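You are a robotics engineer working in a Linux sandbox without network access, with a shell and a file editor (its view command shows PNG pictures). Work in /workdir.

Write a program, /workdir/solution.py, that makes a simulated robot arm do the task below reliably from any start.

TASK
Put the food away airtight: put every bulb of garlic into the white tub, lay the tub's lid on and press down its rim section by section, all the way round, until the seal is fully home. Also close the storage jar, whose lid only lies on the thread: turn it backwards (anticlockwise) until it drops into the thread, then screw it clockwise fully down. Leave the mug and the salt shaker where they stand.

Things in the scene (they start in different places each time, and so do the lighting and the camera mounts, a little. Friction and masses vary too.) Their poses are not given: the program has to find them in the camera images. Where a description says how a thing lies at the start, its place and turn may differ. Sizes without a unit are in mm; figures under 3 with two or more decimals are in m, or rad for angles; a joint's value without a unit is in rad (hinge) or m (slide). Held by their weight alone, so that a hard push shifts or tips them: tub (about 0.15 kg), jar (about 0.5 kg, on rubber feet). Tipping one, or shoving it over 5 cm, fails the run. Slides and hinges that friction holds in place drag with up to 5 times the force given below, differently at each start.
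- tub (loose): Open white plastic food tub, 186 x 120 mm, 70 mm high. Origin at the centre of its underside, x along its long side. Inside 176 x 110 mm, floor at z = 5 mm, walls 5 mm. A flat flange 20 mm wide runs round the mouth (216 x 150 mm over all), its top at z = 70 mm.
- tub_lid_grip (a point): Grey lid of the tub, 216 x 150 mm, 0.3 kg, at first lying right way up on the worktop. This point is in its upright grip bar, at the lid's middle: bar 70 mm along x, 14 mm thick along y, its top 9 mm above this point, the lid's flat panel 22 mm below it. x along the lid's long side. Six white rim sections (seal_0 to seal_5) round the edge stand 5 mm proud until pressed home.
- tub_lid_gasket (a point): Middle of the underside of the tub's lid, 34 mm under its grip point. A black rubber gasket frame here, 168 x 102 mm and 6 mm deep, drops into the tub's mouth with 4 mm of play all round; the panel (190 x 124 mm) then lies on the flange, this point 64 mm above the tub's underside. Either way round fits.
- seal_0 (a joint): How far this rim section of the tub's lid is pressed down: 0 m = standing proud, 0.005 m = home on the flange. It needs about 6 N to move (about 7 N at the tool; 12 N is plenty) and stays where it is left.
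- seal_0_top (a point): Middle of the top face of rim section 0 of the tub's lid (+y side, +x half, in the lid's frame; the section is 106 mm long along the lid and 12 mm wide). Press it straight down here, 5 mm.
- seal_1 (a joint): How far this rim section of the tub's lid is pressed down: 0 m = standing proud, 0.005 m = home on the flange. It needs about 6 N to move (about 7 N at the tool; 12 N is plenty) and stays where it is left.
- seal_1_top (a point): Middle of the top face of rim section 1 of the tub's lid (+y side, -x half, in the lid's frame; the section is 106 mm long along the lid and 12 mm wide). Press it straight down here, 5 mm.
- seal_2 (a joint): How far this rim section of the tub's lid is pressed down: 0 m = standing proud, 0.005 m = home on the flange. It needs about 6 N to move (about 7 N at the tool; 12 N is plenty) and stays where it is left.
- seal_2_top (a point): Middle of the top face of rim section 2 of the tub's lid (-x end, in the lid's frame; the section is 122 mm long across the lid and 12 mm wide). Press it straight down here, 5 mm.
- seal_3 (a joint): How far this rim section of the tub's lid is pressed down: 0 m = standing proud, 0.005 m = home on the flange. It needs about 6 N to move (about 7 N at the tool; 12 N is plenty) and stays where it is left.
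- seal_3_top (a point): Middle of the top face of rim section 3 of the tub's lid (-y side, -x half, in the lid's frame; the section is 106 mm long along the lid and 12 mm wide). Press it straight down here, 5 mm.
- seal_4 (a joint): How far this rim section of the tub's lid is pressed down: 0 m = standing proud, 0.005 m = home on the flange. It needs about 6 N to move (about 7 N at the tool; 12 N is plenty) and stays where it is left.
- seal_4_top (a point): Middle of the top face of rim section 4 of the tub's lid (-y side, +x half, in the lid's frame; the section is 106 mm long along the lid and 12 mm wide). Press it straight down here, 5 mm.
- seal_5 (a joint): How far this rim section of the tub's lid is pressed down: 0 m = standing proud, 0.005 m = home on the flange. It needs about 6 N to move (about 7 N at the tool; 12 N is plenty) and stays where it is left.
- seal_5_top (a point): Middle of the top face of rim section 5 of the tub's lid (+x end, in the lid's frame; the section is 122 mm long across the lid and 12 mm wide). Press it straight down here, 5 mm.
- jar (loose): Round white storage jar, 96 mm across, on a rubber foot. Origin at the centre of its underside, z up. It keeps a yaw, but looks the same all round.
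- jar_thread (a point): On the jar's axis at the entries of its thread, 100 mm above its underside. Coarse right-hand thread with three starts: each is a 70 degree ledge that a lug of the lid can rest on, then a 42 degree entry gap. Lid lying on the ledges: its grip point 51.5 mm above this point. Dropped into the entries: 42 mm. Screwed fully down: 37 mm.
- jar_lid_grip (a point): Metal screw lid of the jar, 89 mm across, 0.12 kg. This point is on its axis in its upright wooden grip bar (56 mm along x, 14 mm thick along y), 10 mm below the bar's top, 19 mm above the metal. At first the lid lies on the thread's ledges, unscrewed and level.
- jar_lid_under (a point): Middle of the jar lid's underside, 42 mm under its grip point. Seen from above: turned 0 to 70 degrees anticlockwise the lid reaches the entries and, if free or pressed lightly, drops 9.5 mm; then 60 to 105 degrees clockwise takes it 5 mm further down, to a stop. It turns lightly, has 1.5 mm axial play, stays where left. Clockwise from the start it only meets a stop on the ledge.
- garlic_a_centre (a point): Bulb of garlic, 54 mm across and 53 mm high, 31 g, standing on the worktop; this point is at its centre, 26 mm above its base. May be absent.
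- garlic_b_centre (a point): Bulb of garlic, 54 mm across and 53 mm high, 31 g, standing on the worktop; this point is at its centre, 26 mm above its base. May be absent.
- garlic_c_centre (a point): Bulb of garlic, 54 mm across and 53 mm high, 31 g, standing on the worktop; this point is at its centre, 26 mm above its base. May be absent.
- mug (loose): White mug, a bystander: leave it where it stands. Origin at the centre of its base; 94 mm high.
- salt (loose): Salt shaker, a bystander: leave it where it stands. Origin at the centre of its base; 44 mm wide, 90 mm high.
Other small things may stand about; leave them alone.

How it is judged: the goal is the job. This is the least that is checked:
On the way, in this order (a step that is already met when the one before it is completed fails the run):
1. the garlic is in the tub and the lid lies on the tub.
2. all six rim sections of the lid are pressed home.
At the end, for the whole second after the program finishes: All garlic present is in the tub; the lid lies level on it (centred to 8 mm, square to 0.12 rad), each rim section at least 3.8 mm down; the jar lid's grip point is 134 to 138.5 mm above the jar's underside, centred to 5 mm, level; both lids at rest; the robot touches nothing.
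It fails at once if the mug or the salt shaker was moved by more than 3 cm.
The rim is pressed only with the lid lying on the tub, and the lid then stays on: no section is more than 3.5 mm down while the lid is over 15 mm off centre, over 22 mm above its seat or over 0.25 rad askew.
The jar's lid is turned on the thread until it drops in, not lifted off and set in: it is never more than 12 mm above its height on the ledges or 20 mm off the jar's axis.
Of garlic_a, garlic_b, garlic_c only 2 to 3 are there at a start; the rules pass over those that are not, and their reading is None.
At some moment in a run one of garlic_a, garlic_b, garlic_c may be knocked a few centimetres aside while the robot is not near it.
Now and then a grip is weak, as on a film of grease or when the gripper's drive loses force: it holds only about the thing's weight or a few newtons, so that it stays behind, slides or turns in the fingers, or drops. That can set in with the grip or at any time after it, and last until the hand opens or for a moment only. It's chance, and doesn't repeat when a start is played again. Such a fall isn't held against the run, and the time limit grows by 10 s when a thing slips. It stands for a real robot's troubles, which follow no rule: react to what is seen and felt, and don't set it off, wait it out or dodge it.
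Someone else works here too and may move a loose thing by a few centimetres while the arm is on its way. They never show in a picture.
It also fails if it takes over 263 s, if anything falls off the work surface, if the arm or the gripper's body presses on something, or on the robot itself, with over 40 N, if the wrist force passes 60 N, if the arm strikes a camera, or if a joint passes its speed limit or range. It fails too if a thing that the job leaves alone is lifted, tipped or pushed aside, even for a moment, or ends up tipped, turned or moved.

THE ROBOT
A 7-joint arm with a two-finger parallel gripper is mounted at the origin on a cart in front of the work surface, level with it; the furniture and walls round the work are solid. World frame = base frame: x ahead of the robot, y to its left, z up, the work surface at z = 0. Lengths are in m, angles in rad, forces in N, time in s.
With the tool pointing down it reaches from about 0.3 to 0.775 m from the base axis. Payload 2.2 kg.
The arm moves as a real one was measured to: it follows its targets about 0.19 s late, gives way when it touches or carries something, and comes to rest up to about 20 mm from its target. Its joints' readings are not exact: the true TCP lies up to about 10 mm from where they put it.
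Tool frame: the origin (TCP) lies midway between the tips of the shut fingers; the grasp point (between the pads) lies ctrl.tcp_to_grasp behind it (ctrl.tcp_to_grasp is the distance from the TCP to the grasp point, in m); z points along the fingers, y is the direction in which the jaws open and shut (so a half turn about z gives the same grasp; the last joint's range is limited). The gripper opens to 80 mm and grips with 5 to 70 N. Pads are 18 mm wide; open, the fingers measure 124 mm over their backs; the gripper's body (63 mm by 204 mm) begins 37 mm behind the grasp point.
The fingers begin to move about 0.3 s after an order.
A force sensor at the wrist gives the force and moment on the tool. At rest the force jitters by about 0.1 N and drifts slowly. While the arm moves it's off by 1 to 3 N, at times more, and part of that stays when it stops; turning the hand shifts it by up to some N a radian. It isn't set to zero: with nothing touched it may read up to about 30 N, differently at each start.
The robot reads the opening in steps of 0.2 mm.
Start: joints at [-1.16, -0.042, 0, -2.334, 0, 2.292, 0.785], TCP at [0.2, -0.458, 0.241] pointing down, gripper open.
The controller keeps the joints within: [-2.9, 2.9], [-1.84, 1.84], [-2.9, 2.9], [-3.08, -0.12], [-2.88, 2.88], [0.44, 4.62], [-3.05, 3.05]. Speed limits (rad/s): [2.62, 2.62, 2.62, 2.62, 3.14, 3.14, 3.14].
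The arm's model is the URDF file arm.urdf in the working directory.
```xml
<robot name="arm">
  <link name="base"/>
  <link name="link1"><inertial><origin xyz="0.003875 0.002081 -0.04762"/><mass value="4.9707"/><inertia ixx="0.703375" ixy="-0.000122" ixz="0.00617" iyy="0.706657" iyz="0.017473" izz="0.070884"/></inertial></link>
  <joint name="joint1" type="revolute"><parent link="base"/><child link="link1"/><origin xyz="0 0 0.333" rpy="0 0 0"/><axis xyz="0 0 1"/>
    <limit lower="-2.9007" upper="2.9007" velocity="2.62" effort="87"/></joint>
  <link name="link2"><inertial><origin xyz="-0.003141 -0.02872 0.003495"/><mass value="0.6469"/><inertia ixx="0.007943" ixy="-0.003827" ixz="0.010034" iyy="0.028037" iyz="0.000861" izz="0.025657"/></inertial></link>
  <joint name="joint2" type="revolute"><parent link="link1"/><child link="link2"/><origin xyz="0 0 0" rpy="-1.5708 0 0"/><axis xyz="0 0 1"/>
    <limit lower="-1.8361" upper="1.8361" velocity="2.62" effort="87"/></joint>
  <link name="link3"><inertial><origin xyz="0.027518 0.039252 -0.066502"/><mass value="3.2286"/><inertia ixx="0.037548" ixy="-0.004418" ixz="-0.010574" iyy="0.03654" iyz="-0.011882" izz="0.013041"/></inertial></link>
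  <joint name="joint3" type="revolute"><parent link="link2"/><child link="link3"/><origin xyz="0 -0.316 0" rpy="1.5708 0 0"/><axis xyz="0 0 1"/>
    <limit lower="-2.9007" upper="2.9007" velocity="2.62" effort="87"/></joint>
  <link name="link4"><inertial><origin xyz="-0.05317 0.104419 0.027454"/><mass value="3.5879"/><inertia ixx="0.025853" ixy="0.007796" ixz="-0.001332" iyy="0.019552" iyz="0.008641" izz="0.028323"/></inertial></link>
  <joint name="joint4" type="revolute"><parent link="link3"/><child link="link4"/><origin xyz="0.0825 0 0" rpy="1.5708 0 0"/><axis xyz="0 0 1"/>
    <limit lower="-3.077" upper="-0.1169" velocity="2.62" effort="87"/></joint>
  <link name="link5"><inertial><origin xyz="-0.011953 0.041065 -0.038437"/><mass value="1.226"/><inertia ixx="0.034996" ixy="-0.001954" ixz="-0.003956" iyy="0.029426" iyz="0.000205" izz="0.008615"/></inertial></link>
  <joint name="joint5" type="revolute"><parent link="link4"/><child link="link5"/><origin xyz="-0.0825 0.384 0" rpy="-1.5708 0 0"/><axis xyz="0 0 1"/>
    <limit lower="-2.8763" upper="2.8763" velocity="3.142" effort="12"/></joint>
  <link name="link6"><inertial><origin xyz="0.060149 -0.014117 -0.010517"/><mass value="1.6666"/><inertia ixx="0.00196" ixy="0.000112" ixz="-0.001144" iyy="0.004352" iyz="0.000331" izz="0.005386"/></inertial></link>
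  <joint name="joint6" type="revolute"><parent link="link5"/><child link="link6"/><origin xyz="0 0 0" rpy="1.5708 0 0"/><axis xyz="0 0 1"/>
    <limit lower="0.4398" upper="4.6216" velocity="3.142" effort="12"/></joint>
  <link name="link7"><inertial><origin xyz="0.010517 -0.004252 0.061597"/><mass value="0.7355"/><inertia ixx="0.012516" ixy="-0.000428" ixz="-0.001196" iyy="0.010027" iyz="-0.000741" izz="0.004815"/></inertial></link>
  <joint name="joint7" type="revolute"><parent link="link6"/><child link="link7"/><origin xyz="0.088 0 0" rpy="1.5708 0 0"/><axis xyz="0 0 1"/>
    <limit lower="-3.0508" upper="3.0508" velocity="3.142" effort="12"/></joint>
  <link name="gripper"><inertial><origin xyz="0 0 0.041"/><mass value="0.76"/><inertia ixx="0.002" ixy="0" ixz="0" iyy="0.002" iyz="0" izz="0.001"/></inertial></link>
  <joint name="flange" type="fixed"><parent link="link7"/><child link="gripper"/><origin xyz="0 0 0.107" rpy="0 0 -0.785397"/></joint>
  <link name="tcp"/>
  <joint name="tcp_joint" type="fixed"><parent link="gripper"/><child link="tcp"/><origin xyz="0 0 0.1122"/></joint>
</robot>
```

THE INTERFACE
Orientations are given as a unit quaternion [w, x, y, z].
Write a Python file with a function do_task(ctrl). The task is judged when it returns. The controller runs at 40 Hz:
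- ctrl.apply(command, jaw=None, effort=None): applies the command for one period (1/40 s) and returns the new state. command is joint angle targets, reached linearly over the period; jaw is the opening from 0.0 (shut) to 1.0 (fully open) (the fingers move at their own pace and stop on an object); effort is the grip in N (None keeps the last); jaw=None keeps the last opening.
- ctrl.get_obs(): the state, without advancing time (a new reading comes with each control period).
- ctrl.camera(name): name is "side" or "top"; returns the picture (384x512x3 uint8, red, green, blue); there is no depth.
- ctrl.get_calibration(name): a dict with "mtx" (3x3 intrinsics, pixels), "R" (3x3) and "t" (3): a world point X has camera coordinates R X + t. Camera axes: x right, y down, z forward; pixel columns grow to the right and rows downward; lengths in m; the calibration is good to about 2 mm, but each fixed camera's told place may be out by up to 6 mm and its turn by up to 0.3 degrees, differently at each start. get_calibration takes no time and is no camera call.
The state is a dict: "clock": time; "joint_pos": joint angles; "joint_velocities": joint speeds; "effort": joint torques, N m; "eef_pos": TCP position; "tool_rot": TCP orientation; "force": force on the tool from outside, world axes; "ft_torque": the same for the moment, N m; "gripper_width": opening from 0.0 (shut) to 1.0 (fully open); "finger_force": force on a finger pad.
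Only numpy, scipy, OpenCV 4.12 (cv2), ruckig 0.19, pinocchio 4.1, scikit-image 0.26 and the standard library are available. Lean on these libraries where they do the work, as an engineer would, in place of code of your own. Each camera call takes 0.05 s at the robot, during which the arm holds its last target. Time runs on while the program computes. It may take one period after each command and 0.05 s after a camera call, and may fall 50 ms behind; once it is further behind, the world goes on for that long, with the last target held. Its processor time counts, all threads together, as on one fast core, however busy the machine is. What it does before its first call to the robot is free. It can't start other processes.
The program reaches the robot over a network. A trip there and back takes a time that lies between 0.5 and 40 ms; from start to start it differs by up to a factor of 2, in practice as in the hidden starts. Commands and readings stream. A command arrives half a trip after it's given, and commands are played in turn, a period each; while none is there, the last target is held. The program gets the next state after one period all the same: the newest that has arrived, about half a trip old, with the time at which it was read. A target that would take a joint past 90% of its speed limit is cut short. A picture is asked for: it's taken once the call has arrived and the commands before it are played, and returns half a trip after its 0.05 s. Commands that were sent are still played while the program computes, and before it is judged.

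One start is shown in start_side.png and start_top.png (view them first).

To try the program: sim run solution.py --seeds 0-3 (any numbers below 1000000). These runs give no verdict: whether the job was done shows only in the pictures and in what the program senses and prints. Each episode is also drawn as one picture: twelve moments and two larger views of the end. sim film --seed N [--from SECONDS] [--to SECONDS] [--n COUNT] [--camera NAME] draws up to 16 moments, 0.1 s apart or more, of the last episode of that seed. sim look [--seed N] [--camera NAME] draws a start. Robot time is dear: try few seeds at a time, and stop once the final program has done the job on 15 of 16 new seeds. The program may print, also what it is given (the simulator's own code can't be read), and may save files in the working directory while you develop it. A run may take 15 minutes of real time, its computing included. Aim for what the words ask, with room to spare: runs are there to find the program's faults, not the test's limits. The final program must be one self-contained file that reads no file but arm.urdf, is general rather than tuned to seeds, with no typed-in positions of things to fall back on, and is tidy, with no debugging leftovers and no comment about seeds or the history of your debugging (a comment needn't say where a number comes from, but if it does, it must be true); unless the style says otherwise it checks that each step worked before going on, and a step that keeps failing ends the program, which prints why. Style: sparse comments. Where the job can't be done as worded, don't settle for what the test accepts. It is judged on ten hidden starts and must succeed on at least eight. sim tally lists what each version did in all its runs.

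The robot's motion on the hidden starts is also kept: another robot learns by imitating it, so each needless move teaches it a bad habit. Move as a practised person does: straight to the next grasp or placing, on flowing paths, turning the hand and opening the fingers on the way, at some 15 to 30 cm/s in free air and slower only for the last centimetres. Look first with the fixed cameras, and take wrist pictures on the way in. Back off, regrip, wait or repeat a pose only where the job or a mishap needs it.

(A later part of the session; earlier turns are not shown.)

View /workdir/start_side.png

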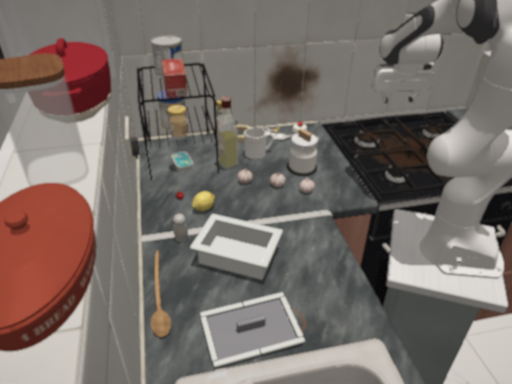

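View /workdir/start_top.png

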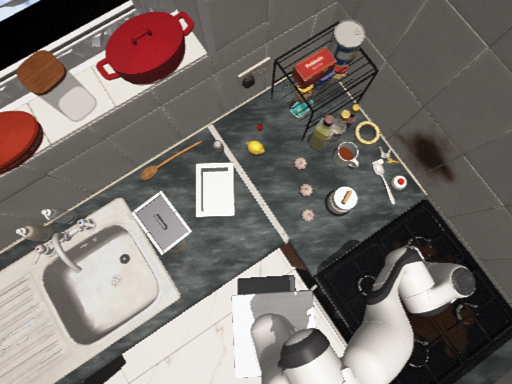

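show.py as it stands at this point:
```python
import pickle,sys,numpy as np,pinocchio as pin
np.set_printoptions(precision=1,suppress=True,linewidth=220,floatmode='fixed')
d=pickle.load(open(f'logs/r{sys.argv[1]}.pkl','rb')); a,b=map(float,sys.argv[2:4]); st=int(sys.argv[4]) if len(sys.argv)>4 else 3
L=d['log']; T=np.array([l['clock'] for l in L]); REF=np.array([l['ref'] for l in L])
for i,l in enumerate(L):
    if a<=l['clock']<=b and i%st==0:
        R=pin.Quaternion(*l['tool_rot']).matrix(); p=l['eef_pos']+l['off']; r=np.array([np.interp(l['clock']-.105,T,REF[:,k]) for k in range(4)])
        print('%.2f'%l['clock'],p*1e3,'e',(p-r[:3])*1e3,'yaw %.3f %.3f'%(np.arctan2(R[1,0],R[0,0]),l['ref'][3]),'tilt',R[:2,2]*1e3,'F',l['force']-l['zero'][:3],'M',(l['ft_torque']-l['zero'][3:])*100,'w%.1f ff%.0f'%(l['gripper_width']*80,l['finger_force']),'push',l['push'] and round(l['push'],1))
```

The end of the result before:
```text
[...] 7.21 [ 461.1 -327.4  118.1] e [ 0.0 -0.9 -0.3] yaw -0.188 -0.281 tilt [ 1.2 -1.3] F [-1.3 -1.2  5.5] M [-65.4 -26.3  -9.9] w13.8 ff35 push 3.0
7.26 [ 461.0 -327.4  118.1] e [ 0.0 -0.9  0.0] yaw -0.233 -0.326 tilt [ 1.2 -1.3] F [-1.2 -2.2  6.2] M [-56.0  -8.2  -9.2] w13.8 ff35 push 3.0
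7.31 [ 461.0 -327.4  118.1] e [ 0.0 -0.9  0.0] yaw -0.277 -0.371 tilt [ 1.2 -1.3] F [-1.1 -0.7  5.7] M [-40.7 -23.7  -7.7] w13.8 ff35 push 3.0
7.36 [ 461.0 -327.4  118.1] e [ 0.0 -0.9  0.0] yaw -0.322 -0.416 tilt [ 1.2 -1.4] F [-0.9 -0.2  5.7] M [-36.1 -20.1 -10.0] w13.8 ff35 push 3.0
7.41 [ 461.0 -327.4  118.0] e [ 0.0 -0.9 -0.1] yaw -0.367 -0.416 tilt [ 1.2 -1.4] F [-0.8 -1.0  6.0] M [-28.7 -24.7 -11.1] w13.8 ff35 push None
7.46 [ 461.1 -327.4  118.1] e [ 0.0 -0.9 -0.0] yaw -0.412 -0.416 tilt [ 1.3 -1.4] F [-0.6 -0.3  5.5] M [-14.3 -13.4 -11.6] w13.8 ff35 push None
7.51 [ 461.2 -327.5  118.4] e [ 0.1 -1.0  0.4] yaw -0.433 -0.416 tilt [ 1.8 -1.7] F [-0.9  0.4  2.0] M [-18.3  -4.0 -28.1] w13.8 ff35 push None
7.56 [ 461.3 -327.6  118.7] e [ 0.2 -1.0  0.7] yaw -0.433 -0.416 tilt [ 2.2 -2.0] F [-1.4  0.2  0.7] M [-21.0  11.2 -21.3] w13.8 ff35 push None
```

```bash
cd /workdir && cat > t_stow.py <<'E'
exec(open('rp.py').read())
tiles=[]
for seed in map(int,sys.argv[1:]):
  row=[]
  for sc,a,cam in replay(seed):
    if cam is sc.top and 12<a.clock<30:
        pts=place(sc.tub,[[x,y,.03] for x in np.linspace(-.08,.08,9) for y in (-.04,0,.04)])
        hid=cam.sample(cam.hidden,cam.project(pts)[None]).mean()
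        print(seed,'%.1f'%a.clock,'hid %.2f'%hid,'loose',len(sc.loose_garlic()),'stowed',np.array(sc.stowed_garlic())*1e3)
        if hid<.5 and len(row)<6:
            im=a.d['pics'][a.k-1][3]; c=cam.project(place(sc.tub,[0,0,.05])).astype(int)
            t=cv2.resize(im[c[1]-40:c[1]+40,c[0]-32:c[0]+32,::-1],None,fx=3,fy=3,interpolation=cv2.INTER_CUBIC); cv2.putText(t,'%d %.1f'%(seed,a.clock),(3,14),0,.5,(0,255,255),1); row.append(t)
  tiles.append(np.hstack(row+[np.zeros((240,192,3),np.uint8)]*(6-len(row))))
cv2.imwrite('pics/stow.png',np.vstack(tiles))
E
python t_stow.py 2 3 4 5 6 7
```

View /workdir/pics/stow.png

```text
2 13.3 hid 0.74 loose 2 stowed []
2 15.5 hid 0.44 loose 2 stowed [53.9]
2 16.2 hid 0.00 loose 0 stowed [58.91]
2 19.4 hid 1.00 loose 1 stowed []
2 21.4 hid 0.93 loose 1 stowed []
2 22.2 hid 0.00 loose 0 stowed [ 58.83 -49.27]
2 25.5 hid 0.96 loose 0 stowed []
2 27.2 hid 0.72 loose 0 stowed [-65.56]
2 28.0 hid 0.00 loose 0 stowed [ 60.22 -50.29  -1.  ]
3 13.6 hid 0.00 loose 2 stowed []
3 14.3 hid 0.37 loose 1 stowed []
3 17.4 hid 0.74 loose 1 stowed []
3 19.1 hid 0.81 loose 1 stowed []
3 19.9 hid 0.33 loose 0 stowed [-41.89]
3 22.8 hid 1.00 loose 0 stowed []
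3 24.7 hid 0.71 loose 0 stowed []
3 25.4 hid 0.00 loose 0 stowed [ 56.38 -41.85]
3 28.6 hid 1.00 loose 0 stowed []
4 13.1 hid 0.85 loose 2 stowed []
4 13.8 hid 0.22 loose 0 stowed [59.73]
4 16.6 hid 1.00 loose 1 stowed []
4 18.4 hid 1.00 loose 1 stowed []
4 19.2 hid 0.00 loose 0 stowed [-42.94  59.59]
4 22.3 hid 1.00 loose 0 stowed []
4 24.2 hid 0.49 loose 0 stowed [22.14]
4 25.0 hid 0.00 loose 0 stowed [-44.09  56.65  10.62]
4 28.3 hid 1.00 loose 0 stowed []
5 12.7 hid 0.89 loose 2 stowed []
5 14.6 hid 0.74 loose 2 stowed []
5 15.4 hid 0.00 loose 1 stowed [55.88]
5 18.6 hid 1.00 loose 1 stowed []
5 20.3 hid 1.00 loose 1 stowed []
5 21.1 hid 0.00 loose 0 stowed [-49.16  55.8 ]
5 24.1 hid 1.00 loose 0 stowed []
5 26.0 hid 0.41 loose 0 stowed [ 52.76 -61.78]
5 26.8 hid 0.00 loose 0 stowed [-46.92  55.69   0.85]
6 12.2 hid 0.67 loose 2 stowed []
6 14.5 hid 0.19 loose 2 stowed [-60.21]
6 15.3 hid 0.00 loose 1 stowed [-60.16]
6 18.7 hid 1.00 loose 1 stowed []
6 20.9 hid 0.52 loose 1 stowed [-50.54]
6 21.7 hid 0.00 loose 0 stowed [ 44.13 -50.66]
6 25.2 hid 0.96 loose 0 stowed []
6 26.8 hid 0.90 loose 0 stowed []
6 27.6 hid 0.00 loose 0 stowed [-50.13  44.    -1.11]
7 12.5 hid 1.00 loose 1 stowed []
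7 14.3 hid 1.00 loose 1 stowed []
7 15.0 hid 0.00 loose 0 stowed [-35.12]
7 18.1 hid 0.81 loose 0 stowed []
7 19.9 hid 0.70 loose 0 stowed [-45.8]
7 20.7 hid 0.00 loose 0 stowed [ 50.08 -34.85]
7 24.0 hid 1.00 loose 0 stowed []
```

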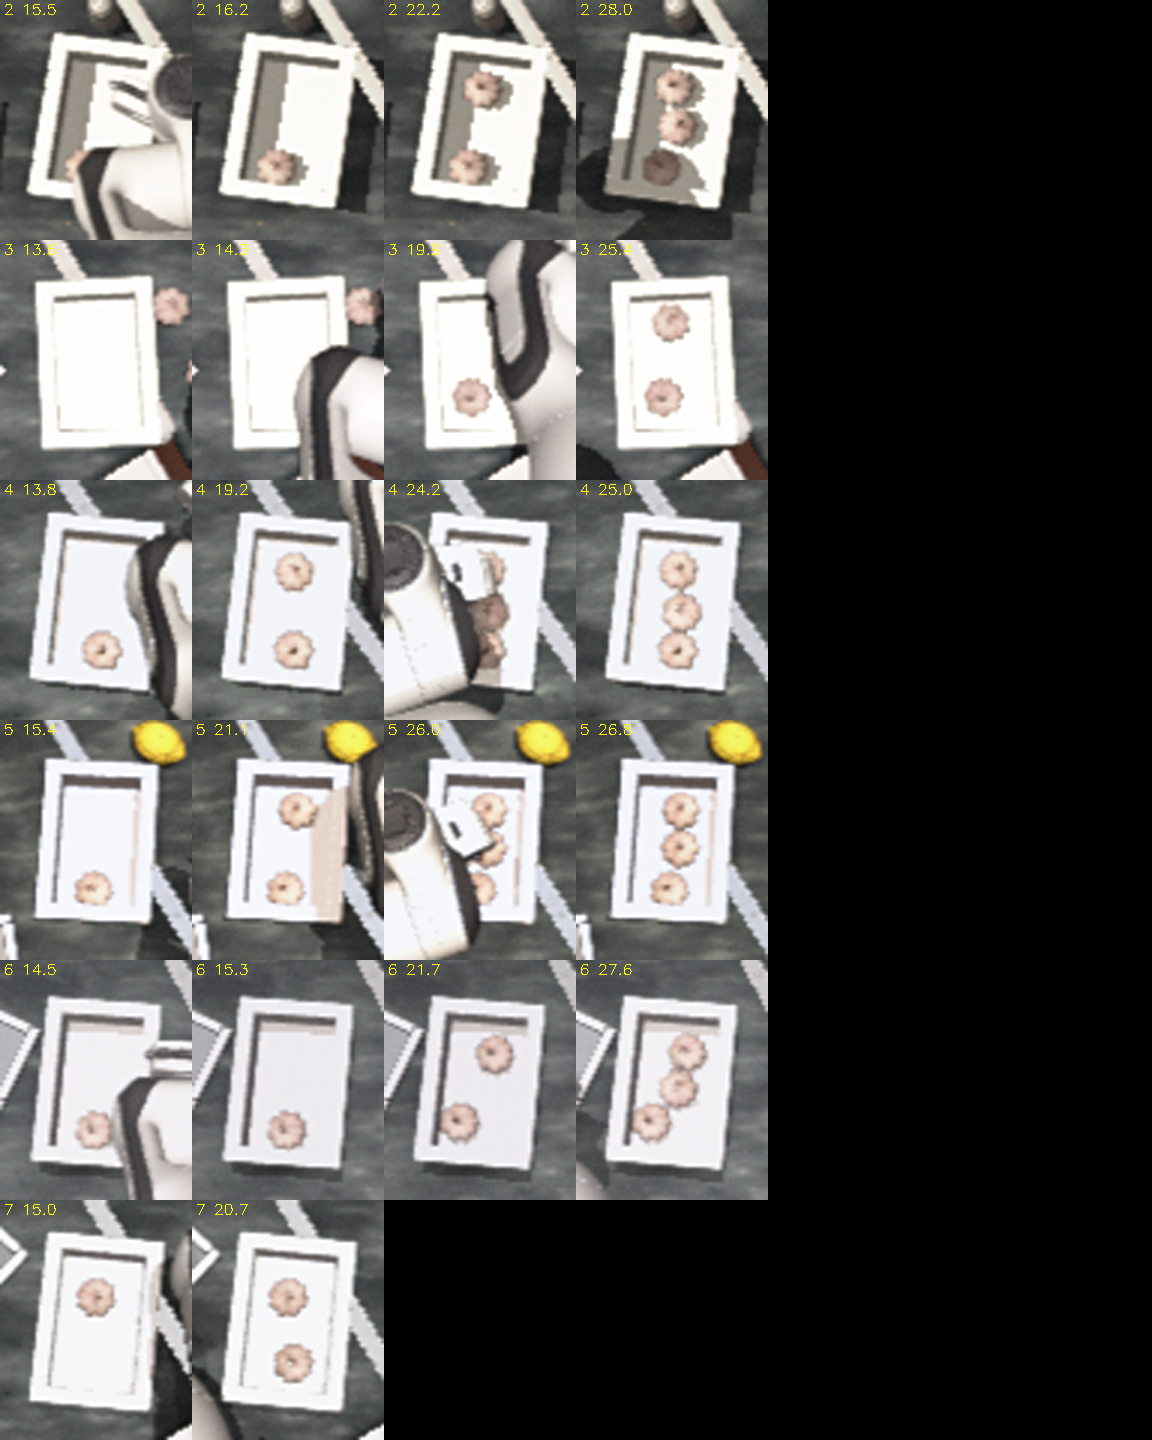

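```bash
cd /workdir && for s in 4 5 7; do python show.py $s 3.15 4.2 3 | cut -c1-170; echo; done
```

```text
3.18 [ 437.9 -247.3  132.0] e [ 0.2 -0.0  0.9] yaw 1.286 1.282 tilt [-1.0  0.4] F [-0.4  0.3  1.5] M [ 0.8 -2.2 -1.3] w42.0 ff1 push None
3.26 [ 438.6 -247.7  132.6] e [ 0.9 -0.4  3.7] yaw 1.286 1.282 tilt [ 2.0 -1.3] F [-1.5  0.1  2.8] M [ 3.7 22.0 -2.0] w42.0 ff2 push 3.0
3.42 [ 437.8 -248.0  133.1] e [ 0.2 -0.7  0.6] yaw 1.286 1.282 tilt [ 4.8 -2.8] F [-0.5 -0.3 -1.0] M [-5.4  6.8 -2.5] w42.0 ff0 push 3.0
3.49 [ 437.3 -247.7  133.3] e [-0.4 -0.4  0.8] yaw 1.285 1.282 tilt [ 3.7 -2.2] F [ 0.0 -0.4 -0.7] M [-10.0  -2.2  -2.4] w42.0 ff0 push 3.0
3.57 [ 436.7 -247.4  132.7] e [-1.0 -0.1 -0.6] yaw 1.285 1.282 tilt [ 0.8 -0.6] F [-0.5  0.3  2.9] M [ 0.6 -3.8 -0.5] w42.0 ff2 push 3.0
3.64 [ 437.2 -247.8  132.8] e [-0.5 -0.5 -0.3] yaw 1.285 1.282 tilt [ 1.4 -0.9] F [ 0.4 -0.0  1.1] M [-12.9 -22.6  -2.8] w37.9 ff1 push 3.0
3.72 [ 438.1 -248.2  132.6] e [ 0.4 -0.9 -0.1] yaw 1.285 1.282 tilt [ 1.9 -1.2] F [ 2.3 -0.7  2.5] M [-22.3 -62.1  -1.7] w31.2 ff2 push 3.0
3.79 [ 439.1 -248.5  132.5] e [ 1.4 -1.2 -0.2] yaw 1.285 1.282 tilt [ 2.3 -1.4] F [ 2.2 -0.7  2.2] M [-23.0 -63.3  -2.6] w24.0 ff2 push 3.0
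3.87 [ 439.4 -248.6  132.4] e [ 1.7 -1.3 -0.2] yaw 1.285 1.282 tilt [ 2.4 -1.4] F [ 1.6 -0.9  1.9] M [-21.5 -53.6  -2.8] w16.5 ff1 push 3.0
3.94 [ 439.4 -248.5  132.5] e [ 1.8 -1.2  0.0] yaw 1.285 1.282 tilt [ 2.6 -1.5] F [ 2.6 -1.8  1.4] M [-43.3 -81.7  -3.0] w13.8 ff35 push 3.0
4.02 [ 439.4 -248.5  132.5] e [ 1.8 -1.2  0.1] yaw 1.285 1.284 tilt [ 2.5 -1.5] F [ 2.6 -1.7  1.7] M [-45.2 -78.7   0.5] w13.8 ff35 push 3.0
4.09 [ 439.4 -248.5  132.5] e [ 1.8 -1.2 -0.0] yaw 1.285 1.299 tilt [ 2.5 -1.5] F [ 2.5 -1.8  1.5] M [-45.1 -77.3   1.1] w13.8 ff35 push 3.0
4.17 [ 439.4 -248.5  132.5] e [ 1.8 -1.2 -0.0] yaw 1.289 1.336 tilt [ 2.5 -1.5] F [ 2.2 -2.7  1.5] M [-51.8 -71.6  -7.8] w13.8 ff35 push 3.0

3.16 [ 460.8 -326.7  128.4] e [-0.2 -0.2 -0.0] yaw 1.246 1.246 tilt [-1.9  1.2] F [-0.5 -1.1 -0.3] M [-4.1  6.3 -0.6] w42.0 ff0 push None
3.23 [ 460.8 -326.7  126.0] e [-0.2 -0.2 -0.1] yaw 1.246 1.246 tilt [-1.9  1.2] F [-0.2 -0.3 -0.2] M [-2.2  5.4 -1.4] w42.0 ff0 push None
3.31 [ 460.8 -326.7  123.7] e [-0.2 -0.2 -0.2] yaw 1.246 1.246 tilt [-1.9  1.2] F [-0.9 -0.3 -0.0] M [-1.7  6.5 -1.7] w42.0 ff0 push None
3.38 [ 461.4 -327.1  123.0] e [ 0.3 -0.6  1.3] yaw 1.246 1.246 tilt [ 0.3 -0.3] F [-1.7  0.7  4.2] M [13.8 18.8 -1.4] w42.0 ff2 push 3.0
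3.53 [ 461.4 -326.8  124.1] e [ 0.3 -0.3  1.0] yaw 1.246 1.246 tilt [ 3.1 -2.3] F [-0.7 -0.4 -1.2] M [-4.3  6.3 -1.4] w42.0 ff0 push 3.0
3.61 [ 461.2 -326.7  125.1] e [ 0.1 -0.2  1.8] yaw 1.246 1.246 tilt [ 3.3 -2.4] F [-1.0 -0.0  0.4] M [-3.6  5.5 -1.4] w42.0 ff0 push 3.0
3.68 [ 460.6 -326.3  123.5] e [-0.4  0.2 -1.0] yaw 1.246 1.246 tilt [ 0.8 -0.7] F [-0.2 -0.0 -0.1] M [-5.9 -1.2 -1.1] w42.0 ff1 push 3.0
3.76 [ 461.3 -326.7  123.2] e [ 0.3 -0.2 -1.6] yaw 1.246 1.246 tilt [ 1.2 -0.9] F [ 0.5 -0.8  1.4] M [-10.0 -20.3  -1.4] w37.9 ff1 push 3.0
3.83 [ 461.9 -327.1  123.1] e [ 0.9 -0.6  0.1] yaw 1.246 1.246 tilt [ 1.7 -1.3] F [ 1.9 -1.0  1.8] M [-16.0 -54.6  -2.7] w31.2 ff2 push 3.0
3.91 [ 462.1 -327.3  123.1] e [ 1.1 -0.8 -0.1] yaw 1.246 1.246 tilt [ 1.9 -1.4] F [ 1.4 -1.0  1.9] M [-22.0 -47.1  -1.7] w24.0 ff1 push 3.0
3.98 [ 462.1 -327.3  123.1] e [ 1.1 -0.8 -0.1] yaw 1.246 1.246 tilt [ 1.9 -1.4] F [ 4.0 -1.6  4.3] M [ -36.9 -104.6   -5.2] w16.5 ff4 push 3.0
4.06 [ 462.2 -327.2  123.2] e [ 1.2 -0.7  0.1] yaw 1.247 1.246 tilt [ 2.4 -1.7] F [ 2.7 -1.3  2.9] M [-26.6 -72.7  -2.8] w13.8 ff35 push 3.0
4.13 [ 462.2 -327.2  123.2] e [ 1.2 -0.7 -0.1] yaw 1.247 1.248 tilt [ 2.3 -1.7] F [ 2.3 -1.2  2.0] M [-27.1 -64.9   2.5] w13.8 ff35 push 3.0

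3.16 [ 480.4 -251.3  125.1] e [-0.3 -0.3 -0.4] yaw 1.022 1.022 tilt [-1.5  0.7] F [-1.1  0.9 -1.2] M [-6.8  7.1 -1.2] w42.0 ff0 push None
3.23 [ 480.4 -251.3  122.8] e [-0.3 -0.3 -0.3] yaw 1.022 1.022 tilt [-1.4  0.6] F [-1.1  1.1  1.2] M [-5.0 -2.2  0.1] w42.0 ff2 push None
3.31 [ 481.2 -251.7  123.1] e [ 0.5 -0.7  2.2] yaw 1.022 1.022 tilt [ 2.1 -1.2] F [-1.8  1.2  2.4] M [-5.0 17.3 -1.9] w42.0 ff1 push 3.0
3.46 [ 480.9 -251.8  123.8] e [ 0.2 -0.8  0.8] yaw 1.022 1.022 tilt [ 3.4 -1.8] F [-1.3  1.3 -0.9] M [-5.9  7.3 -1.1] w42.0 ff0 push 3.0
3.53 [ 480.6 -251.7  124.5] e [-0.1 -0.6  1.4] yaw 1.022 1.022 tilt [ 2.7 -1.5] F [-0.4  1.1 -0.1] M [-9.7  2.1 -1.0] w42.0 ff0 push 3.0
3.61 [ 480.0 -251.4  123.0] e [-0.7 -0.3 -1.2] yaw 1.022 1.022 tilt [-0.2  0.0] F [-0.4  0.9  4.8] M [-23.8 -34.6  -0.9] w42.0 ff4 push 3.0
3.68 [ 480.5 -251.6  123.3] e [-0.2 -0.6 -0.9] yaw 1.022 1.022 tilt [ 0.6 -0.4] F [-0.2  0.6  1.4] M [-21.0 -16.4  -1.2] w37.9 ff1 push 3.0
3.76 [ 480.8 -251.8  123.2] e [ 0.1 -0.7  0.2] yaw 1.022 1.022 tilt [ 1.2 -0.7] F [ 0.6 -0.0  1.3] M [-32.1 -33.9  -1.4] w31.2 ff1 push 3.0
3.83 [ 480.8 -251.8  123.1] e [ 0.1 -0.7 -0.1] yaw 1.022 1.022 tilt [ 1.0 -0.6] F [ 0.8 -0.4  1.9] M [-40.2 -45.8  -2.1] w24.0 ff2 push 3.0
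3.91 [ 481.0 -251.9  123.2] e [ 0.3 -0.9 -0.0] yaw 1.022 1.022 tilt [ 2.0 -1.1] F [ 2.1 -1.5  3.8] M [-52.9 -79.5  -1.6] w16.5 ff3 push 3.0
3.98 [ 481.3 -252.1  123.1] e [ 0.7 -1.0  0.0] yaw 1.022 1.022 tilt [ 3.1 -1.7] F [ 1.2 -0.7  3.2] M [-45.9 -43.3   0.6] w13.8 ff34 push 3.0
4.06 [ 481.3 -252.1  123.0] e [ 0.6 -1.0 -0.4] yaw 1.022 1.024 tilt [ 2.9 -1.6] F [ 1.1 -0.2  3.8] M [-39.2 -36.9  -1.5] w13.8 ff34 push 3.0
4.13 [ 481.3 -252.1  123.0] e [ 0.6 -1.0 -0.0] yaw 1.022 1.039 tilt [ 2.9 -1.6] F [ 0.9 -0.4  3.9] M [-37.9 -39.5  -1.8] w13.8 ff34 push 3.0
```

```bash
cd /workdir && cat > t_held2.py <<'E'
exec(open('rp.py').read())
from copy import copy
for seed,t,hz in ((4,28.35,-.021),(5,30.28,-.022),(6,30.74,-.021),(7,23.97,-.0203)):
  for sc,a,cam in replay(seed):
    if cam is sc.top and abs(a.clock-t)<.06:
        L=a.d['log']; l=min(L,key=lambda l:abs(l['clock']-t-.5)); off=l['off']; yaw=l['ref'][3]
        hand,later=(tool_position(sc.joints[c])+off for c in (sc.side,sc.top))
        top=copy(sc.top); top.t=top.t+top.R@(later-hand)
        g=np.r_[hand+[0,0,hz],yaw,0,0]
        print(seed,'move',1e3*(later-hand))
        for name,cams in (('old',[sc.side,sc.top]),('new',[sc.side,top]),('side',[sc.side]),('top',[top])):
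            f=fit(cams,LID,g,(0.004,0.004,0.0005,0.03,0.02,0.02),(3,2,1.5)); print('  ',name,1e3*(f.pose-g),round(f.support,2),round(f.seen,2))
        for dz,tl in ((0,0),(.006,0),(.012,0),(0,.08),(.008,.06)):
            g2=g+[0,0,dz,0,0,tl]
            f=fit([sc.side,top],LID,g2,(0.004,0.004,0.0005,0.03,0.02,0.02),(3,2,1.5)); w=fit([sc.side,top],LID,g2,(0.008,0.008,0.01,0.03,0.08,0.08),(5,4,3,2,1.5))
            print('    ',dz,tl,'tight',1e3*(f.pose-g),round(f.support,2),'wide',1e3*(w.pose-g),round(w.support,2))
E
python t_held2.py
```

```text
4 move [ 0.09  0.56 -1.97]
   old [-1.81  0.69  0.05 -8.68  5.36  4.38] 0.91 0.47
   new [ -1.85   0.53   0.02 -10.6    4.46   5.14] 0.91 0.47
   side [ -1.75   0.29  -0.03 -11.42   3.2    5.22] 0.88 0.78
   top [-3.11  0.59 -0.01 -6.52  0.55  0.3 ] 1.0 0.15
     0 0 tight [ -1.85   0.53   0.02 -10.6    4.46   5.14] 0.91 wide [ -2.18   1.23   0.71 -14.65   5.16   8.51] 0.91
     0.006 0 tight [ -3.62   6.86   5.8  -15.97   6.18  10.7 ] 0.76 wide [ -2.32   1.6    1.07 -15.85   4.88   9.38] 0.91
     0.012 0 tight [-7.46  0.61 11.89  1.48  1.27 20.95] 0.44 wide [ -2.41   1.81   1.28 -16.81   4.74   9.79] 0.91
     0 0.08 tight [ -2.26   0.92   0.11 -23.28   6.99  27.07] 0.89 wide [ -2.29   1.51   0.96 -15.85   5.1    9.98] 0.91
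     0.008 0.06 tight [ -4.76   5.62   7.81 -29.14 -21.3   38.58] 0.68 wide [ -2.39   1.75   1.21 -16.91   4.98  10.27] 0.91
5 move [ 0.04  0.38 -5.44]
   old [-4.87  2.25 -0.11 -8.53 11.23 10.39] 0.87 0.42
   new [-4.86  2.21 -0.12 -8.51 11.13 10.14] 0.89 0.41
   side [-4.76  2.36 -0.09 -4.28 11.77  8.32] 0.91 0.78
   top [-0.69  0.1  -0.   -1.23  0.26  0.21] 0.29 0.1
     0 0 tight [-4.86  2.21 -0.12 -8.51 11.13 10.14] 0.89 wide [-4.49  1.16 -1.3  -6.66 14.95 12.09] 0.88
     0.006 0 tight [-6.86  8.87  5.75 -8.33 14.32 11.17] 0.87 wide [-4.65  1.53 -0.96 -7.65 15.19 12.82] 0.88
     0.012 0 tight [-8.37  0.94 11.95 -7.25  0.34 -9.07] 0.21 wide [-4.85  1.99 -0.57 -8.87 15.48 13.89] 0.89
     0 0.08 tight [ -4.71   2.8   -0.04 -33.25  17.32  41.28] 0.83 wide [-4.63  1.38 -1.15 -8.31 15.8  14.79] 0.88
     0.008 0.06 tight [ -8.36   7.52   7.81 -21.56 -15.19  39.27] 0.7 wide [-4.83  1.85 -0.7  -9.19 16.03 15.13] 0.89
6 move [ 0.26  0.08 -2.01]
   old [ 0.14 -1.38  0.11  5.78  4.47 -9.48] 0.9 0.53
   new [ 0.17 -1.36  0.11  5.81  4.59 -9.7 ] 0.9 0.53
   side [ 0.34 -1.64  0.05  3.24  2.98 -7.8 ] 0.89 0.84
   top [-0.13 -0.32 -0.    2.51  0.1  -0.01] 0.97 0.23
     0 0 tight [ 0.17 -1.36  0.11  5.81  4.59 -9.7 ] 0.9 wide [-0.21 -0.2   1.48  3.61  4.81 -9.4 ] 0.91
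     0.006 0 tight [-1.51  4.05  5.9  -1.67  5.08 -2.01] 0.85 wide [-0.27 -0.03  1.68  2.76  4.77 -8.95] 0.91
     0.012 0 tight [-3.23  9.71 11.78 -4.73  6.22  4.14] 0.79 wide [-0.37  0.23  2.    1.96  4.75 -7.96] 0.9
     0 0.08 tight [  0.36  -0.98   0.1  -21.23   9.52  32.69] 0.72 wide [-0.24 -0.05  1.65  2.05  4.7  -6.7 ] 0.91
     0.008 0.06 tight [ -1.57   5.07   7.91 -18.42  -3.57  28.98] 0.74 wide [-0.33  0.17  1.92  1.49  4.7  -6.42] 0.91
7 move [ 0.18  0.08 -1.96]
   old [  1.67  -0.24   0.24  12.05   6.01 -12.12] 0.9 0.54
   new [  1.69  -0.26   0.23  11.54   5.67 -11.93] 0.89 0.54
   side [ 1.84 -1.13  0.07  4.83  1.69 -9.64] 0.9 0.83
   top [ 0.98  1.85  0.01  3.95  0.02 -0.93] 0.99 0.29
     0 0 tight [  1.69  -0.26   0.23  11.54   5.67 -11.93] 0.89 wide [ 0.89  2.39  3.04  1.7   4.13 -8.08] 0.93
     0.006 0 tight [ -0.02   4.5    5.76 -11.33  -2.18  -2.21] 0.9 wide [ 0.85  2.5   3.17  1.01  3.8  -7.64] 0.93
     0.012 0 tight [ -2.38   6.65  11.68 -29.66 -31.63  11.41] 0.63 wide [ 0.81  2.61  3.29  0.59  3.61 -7.25] 0.93
     0 0.08 tight [ 1.33  0.6   0.18 -1.57  7.22 22.67] 0.81 wide [ 0.87  2.48  3.1   1.17  4.48 -6.49] 0.93
     0.008 0.06 tight [ -0.03   4.86   7.88 -27.58 -18.93  33.12] 0.74 wide [ 0.81  2.61  3.27  0.31  4.18 -6.47] 0.93
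```

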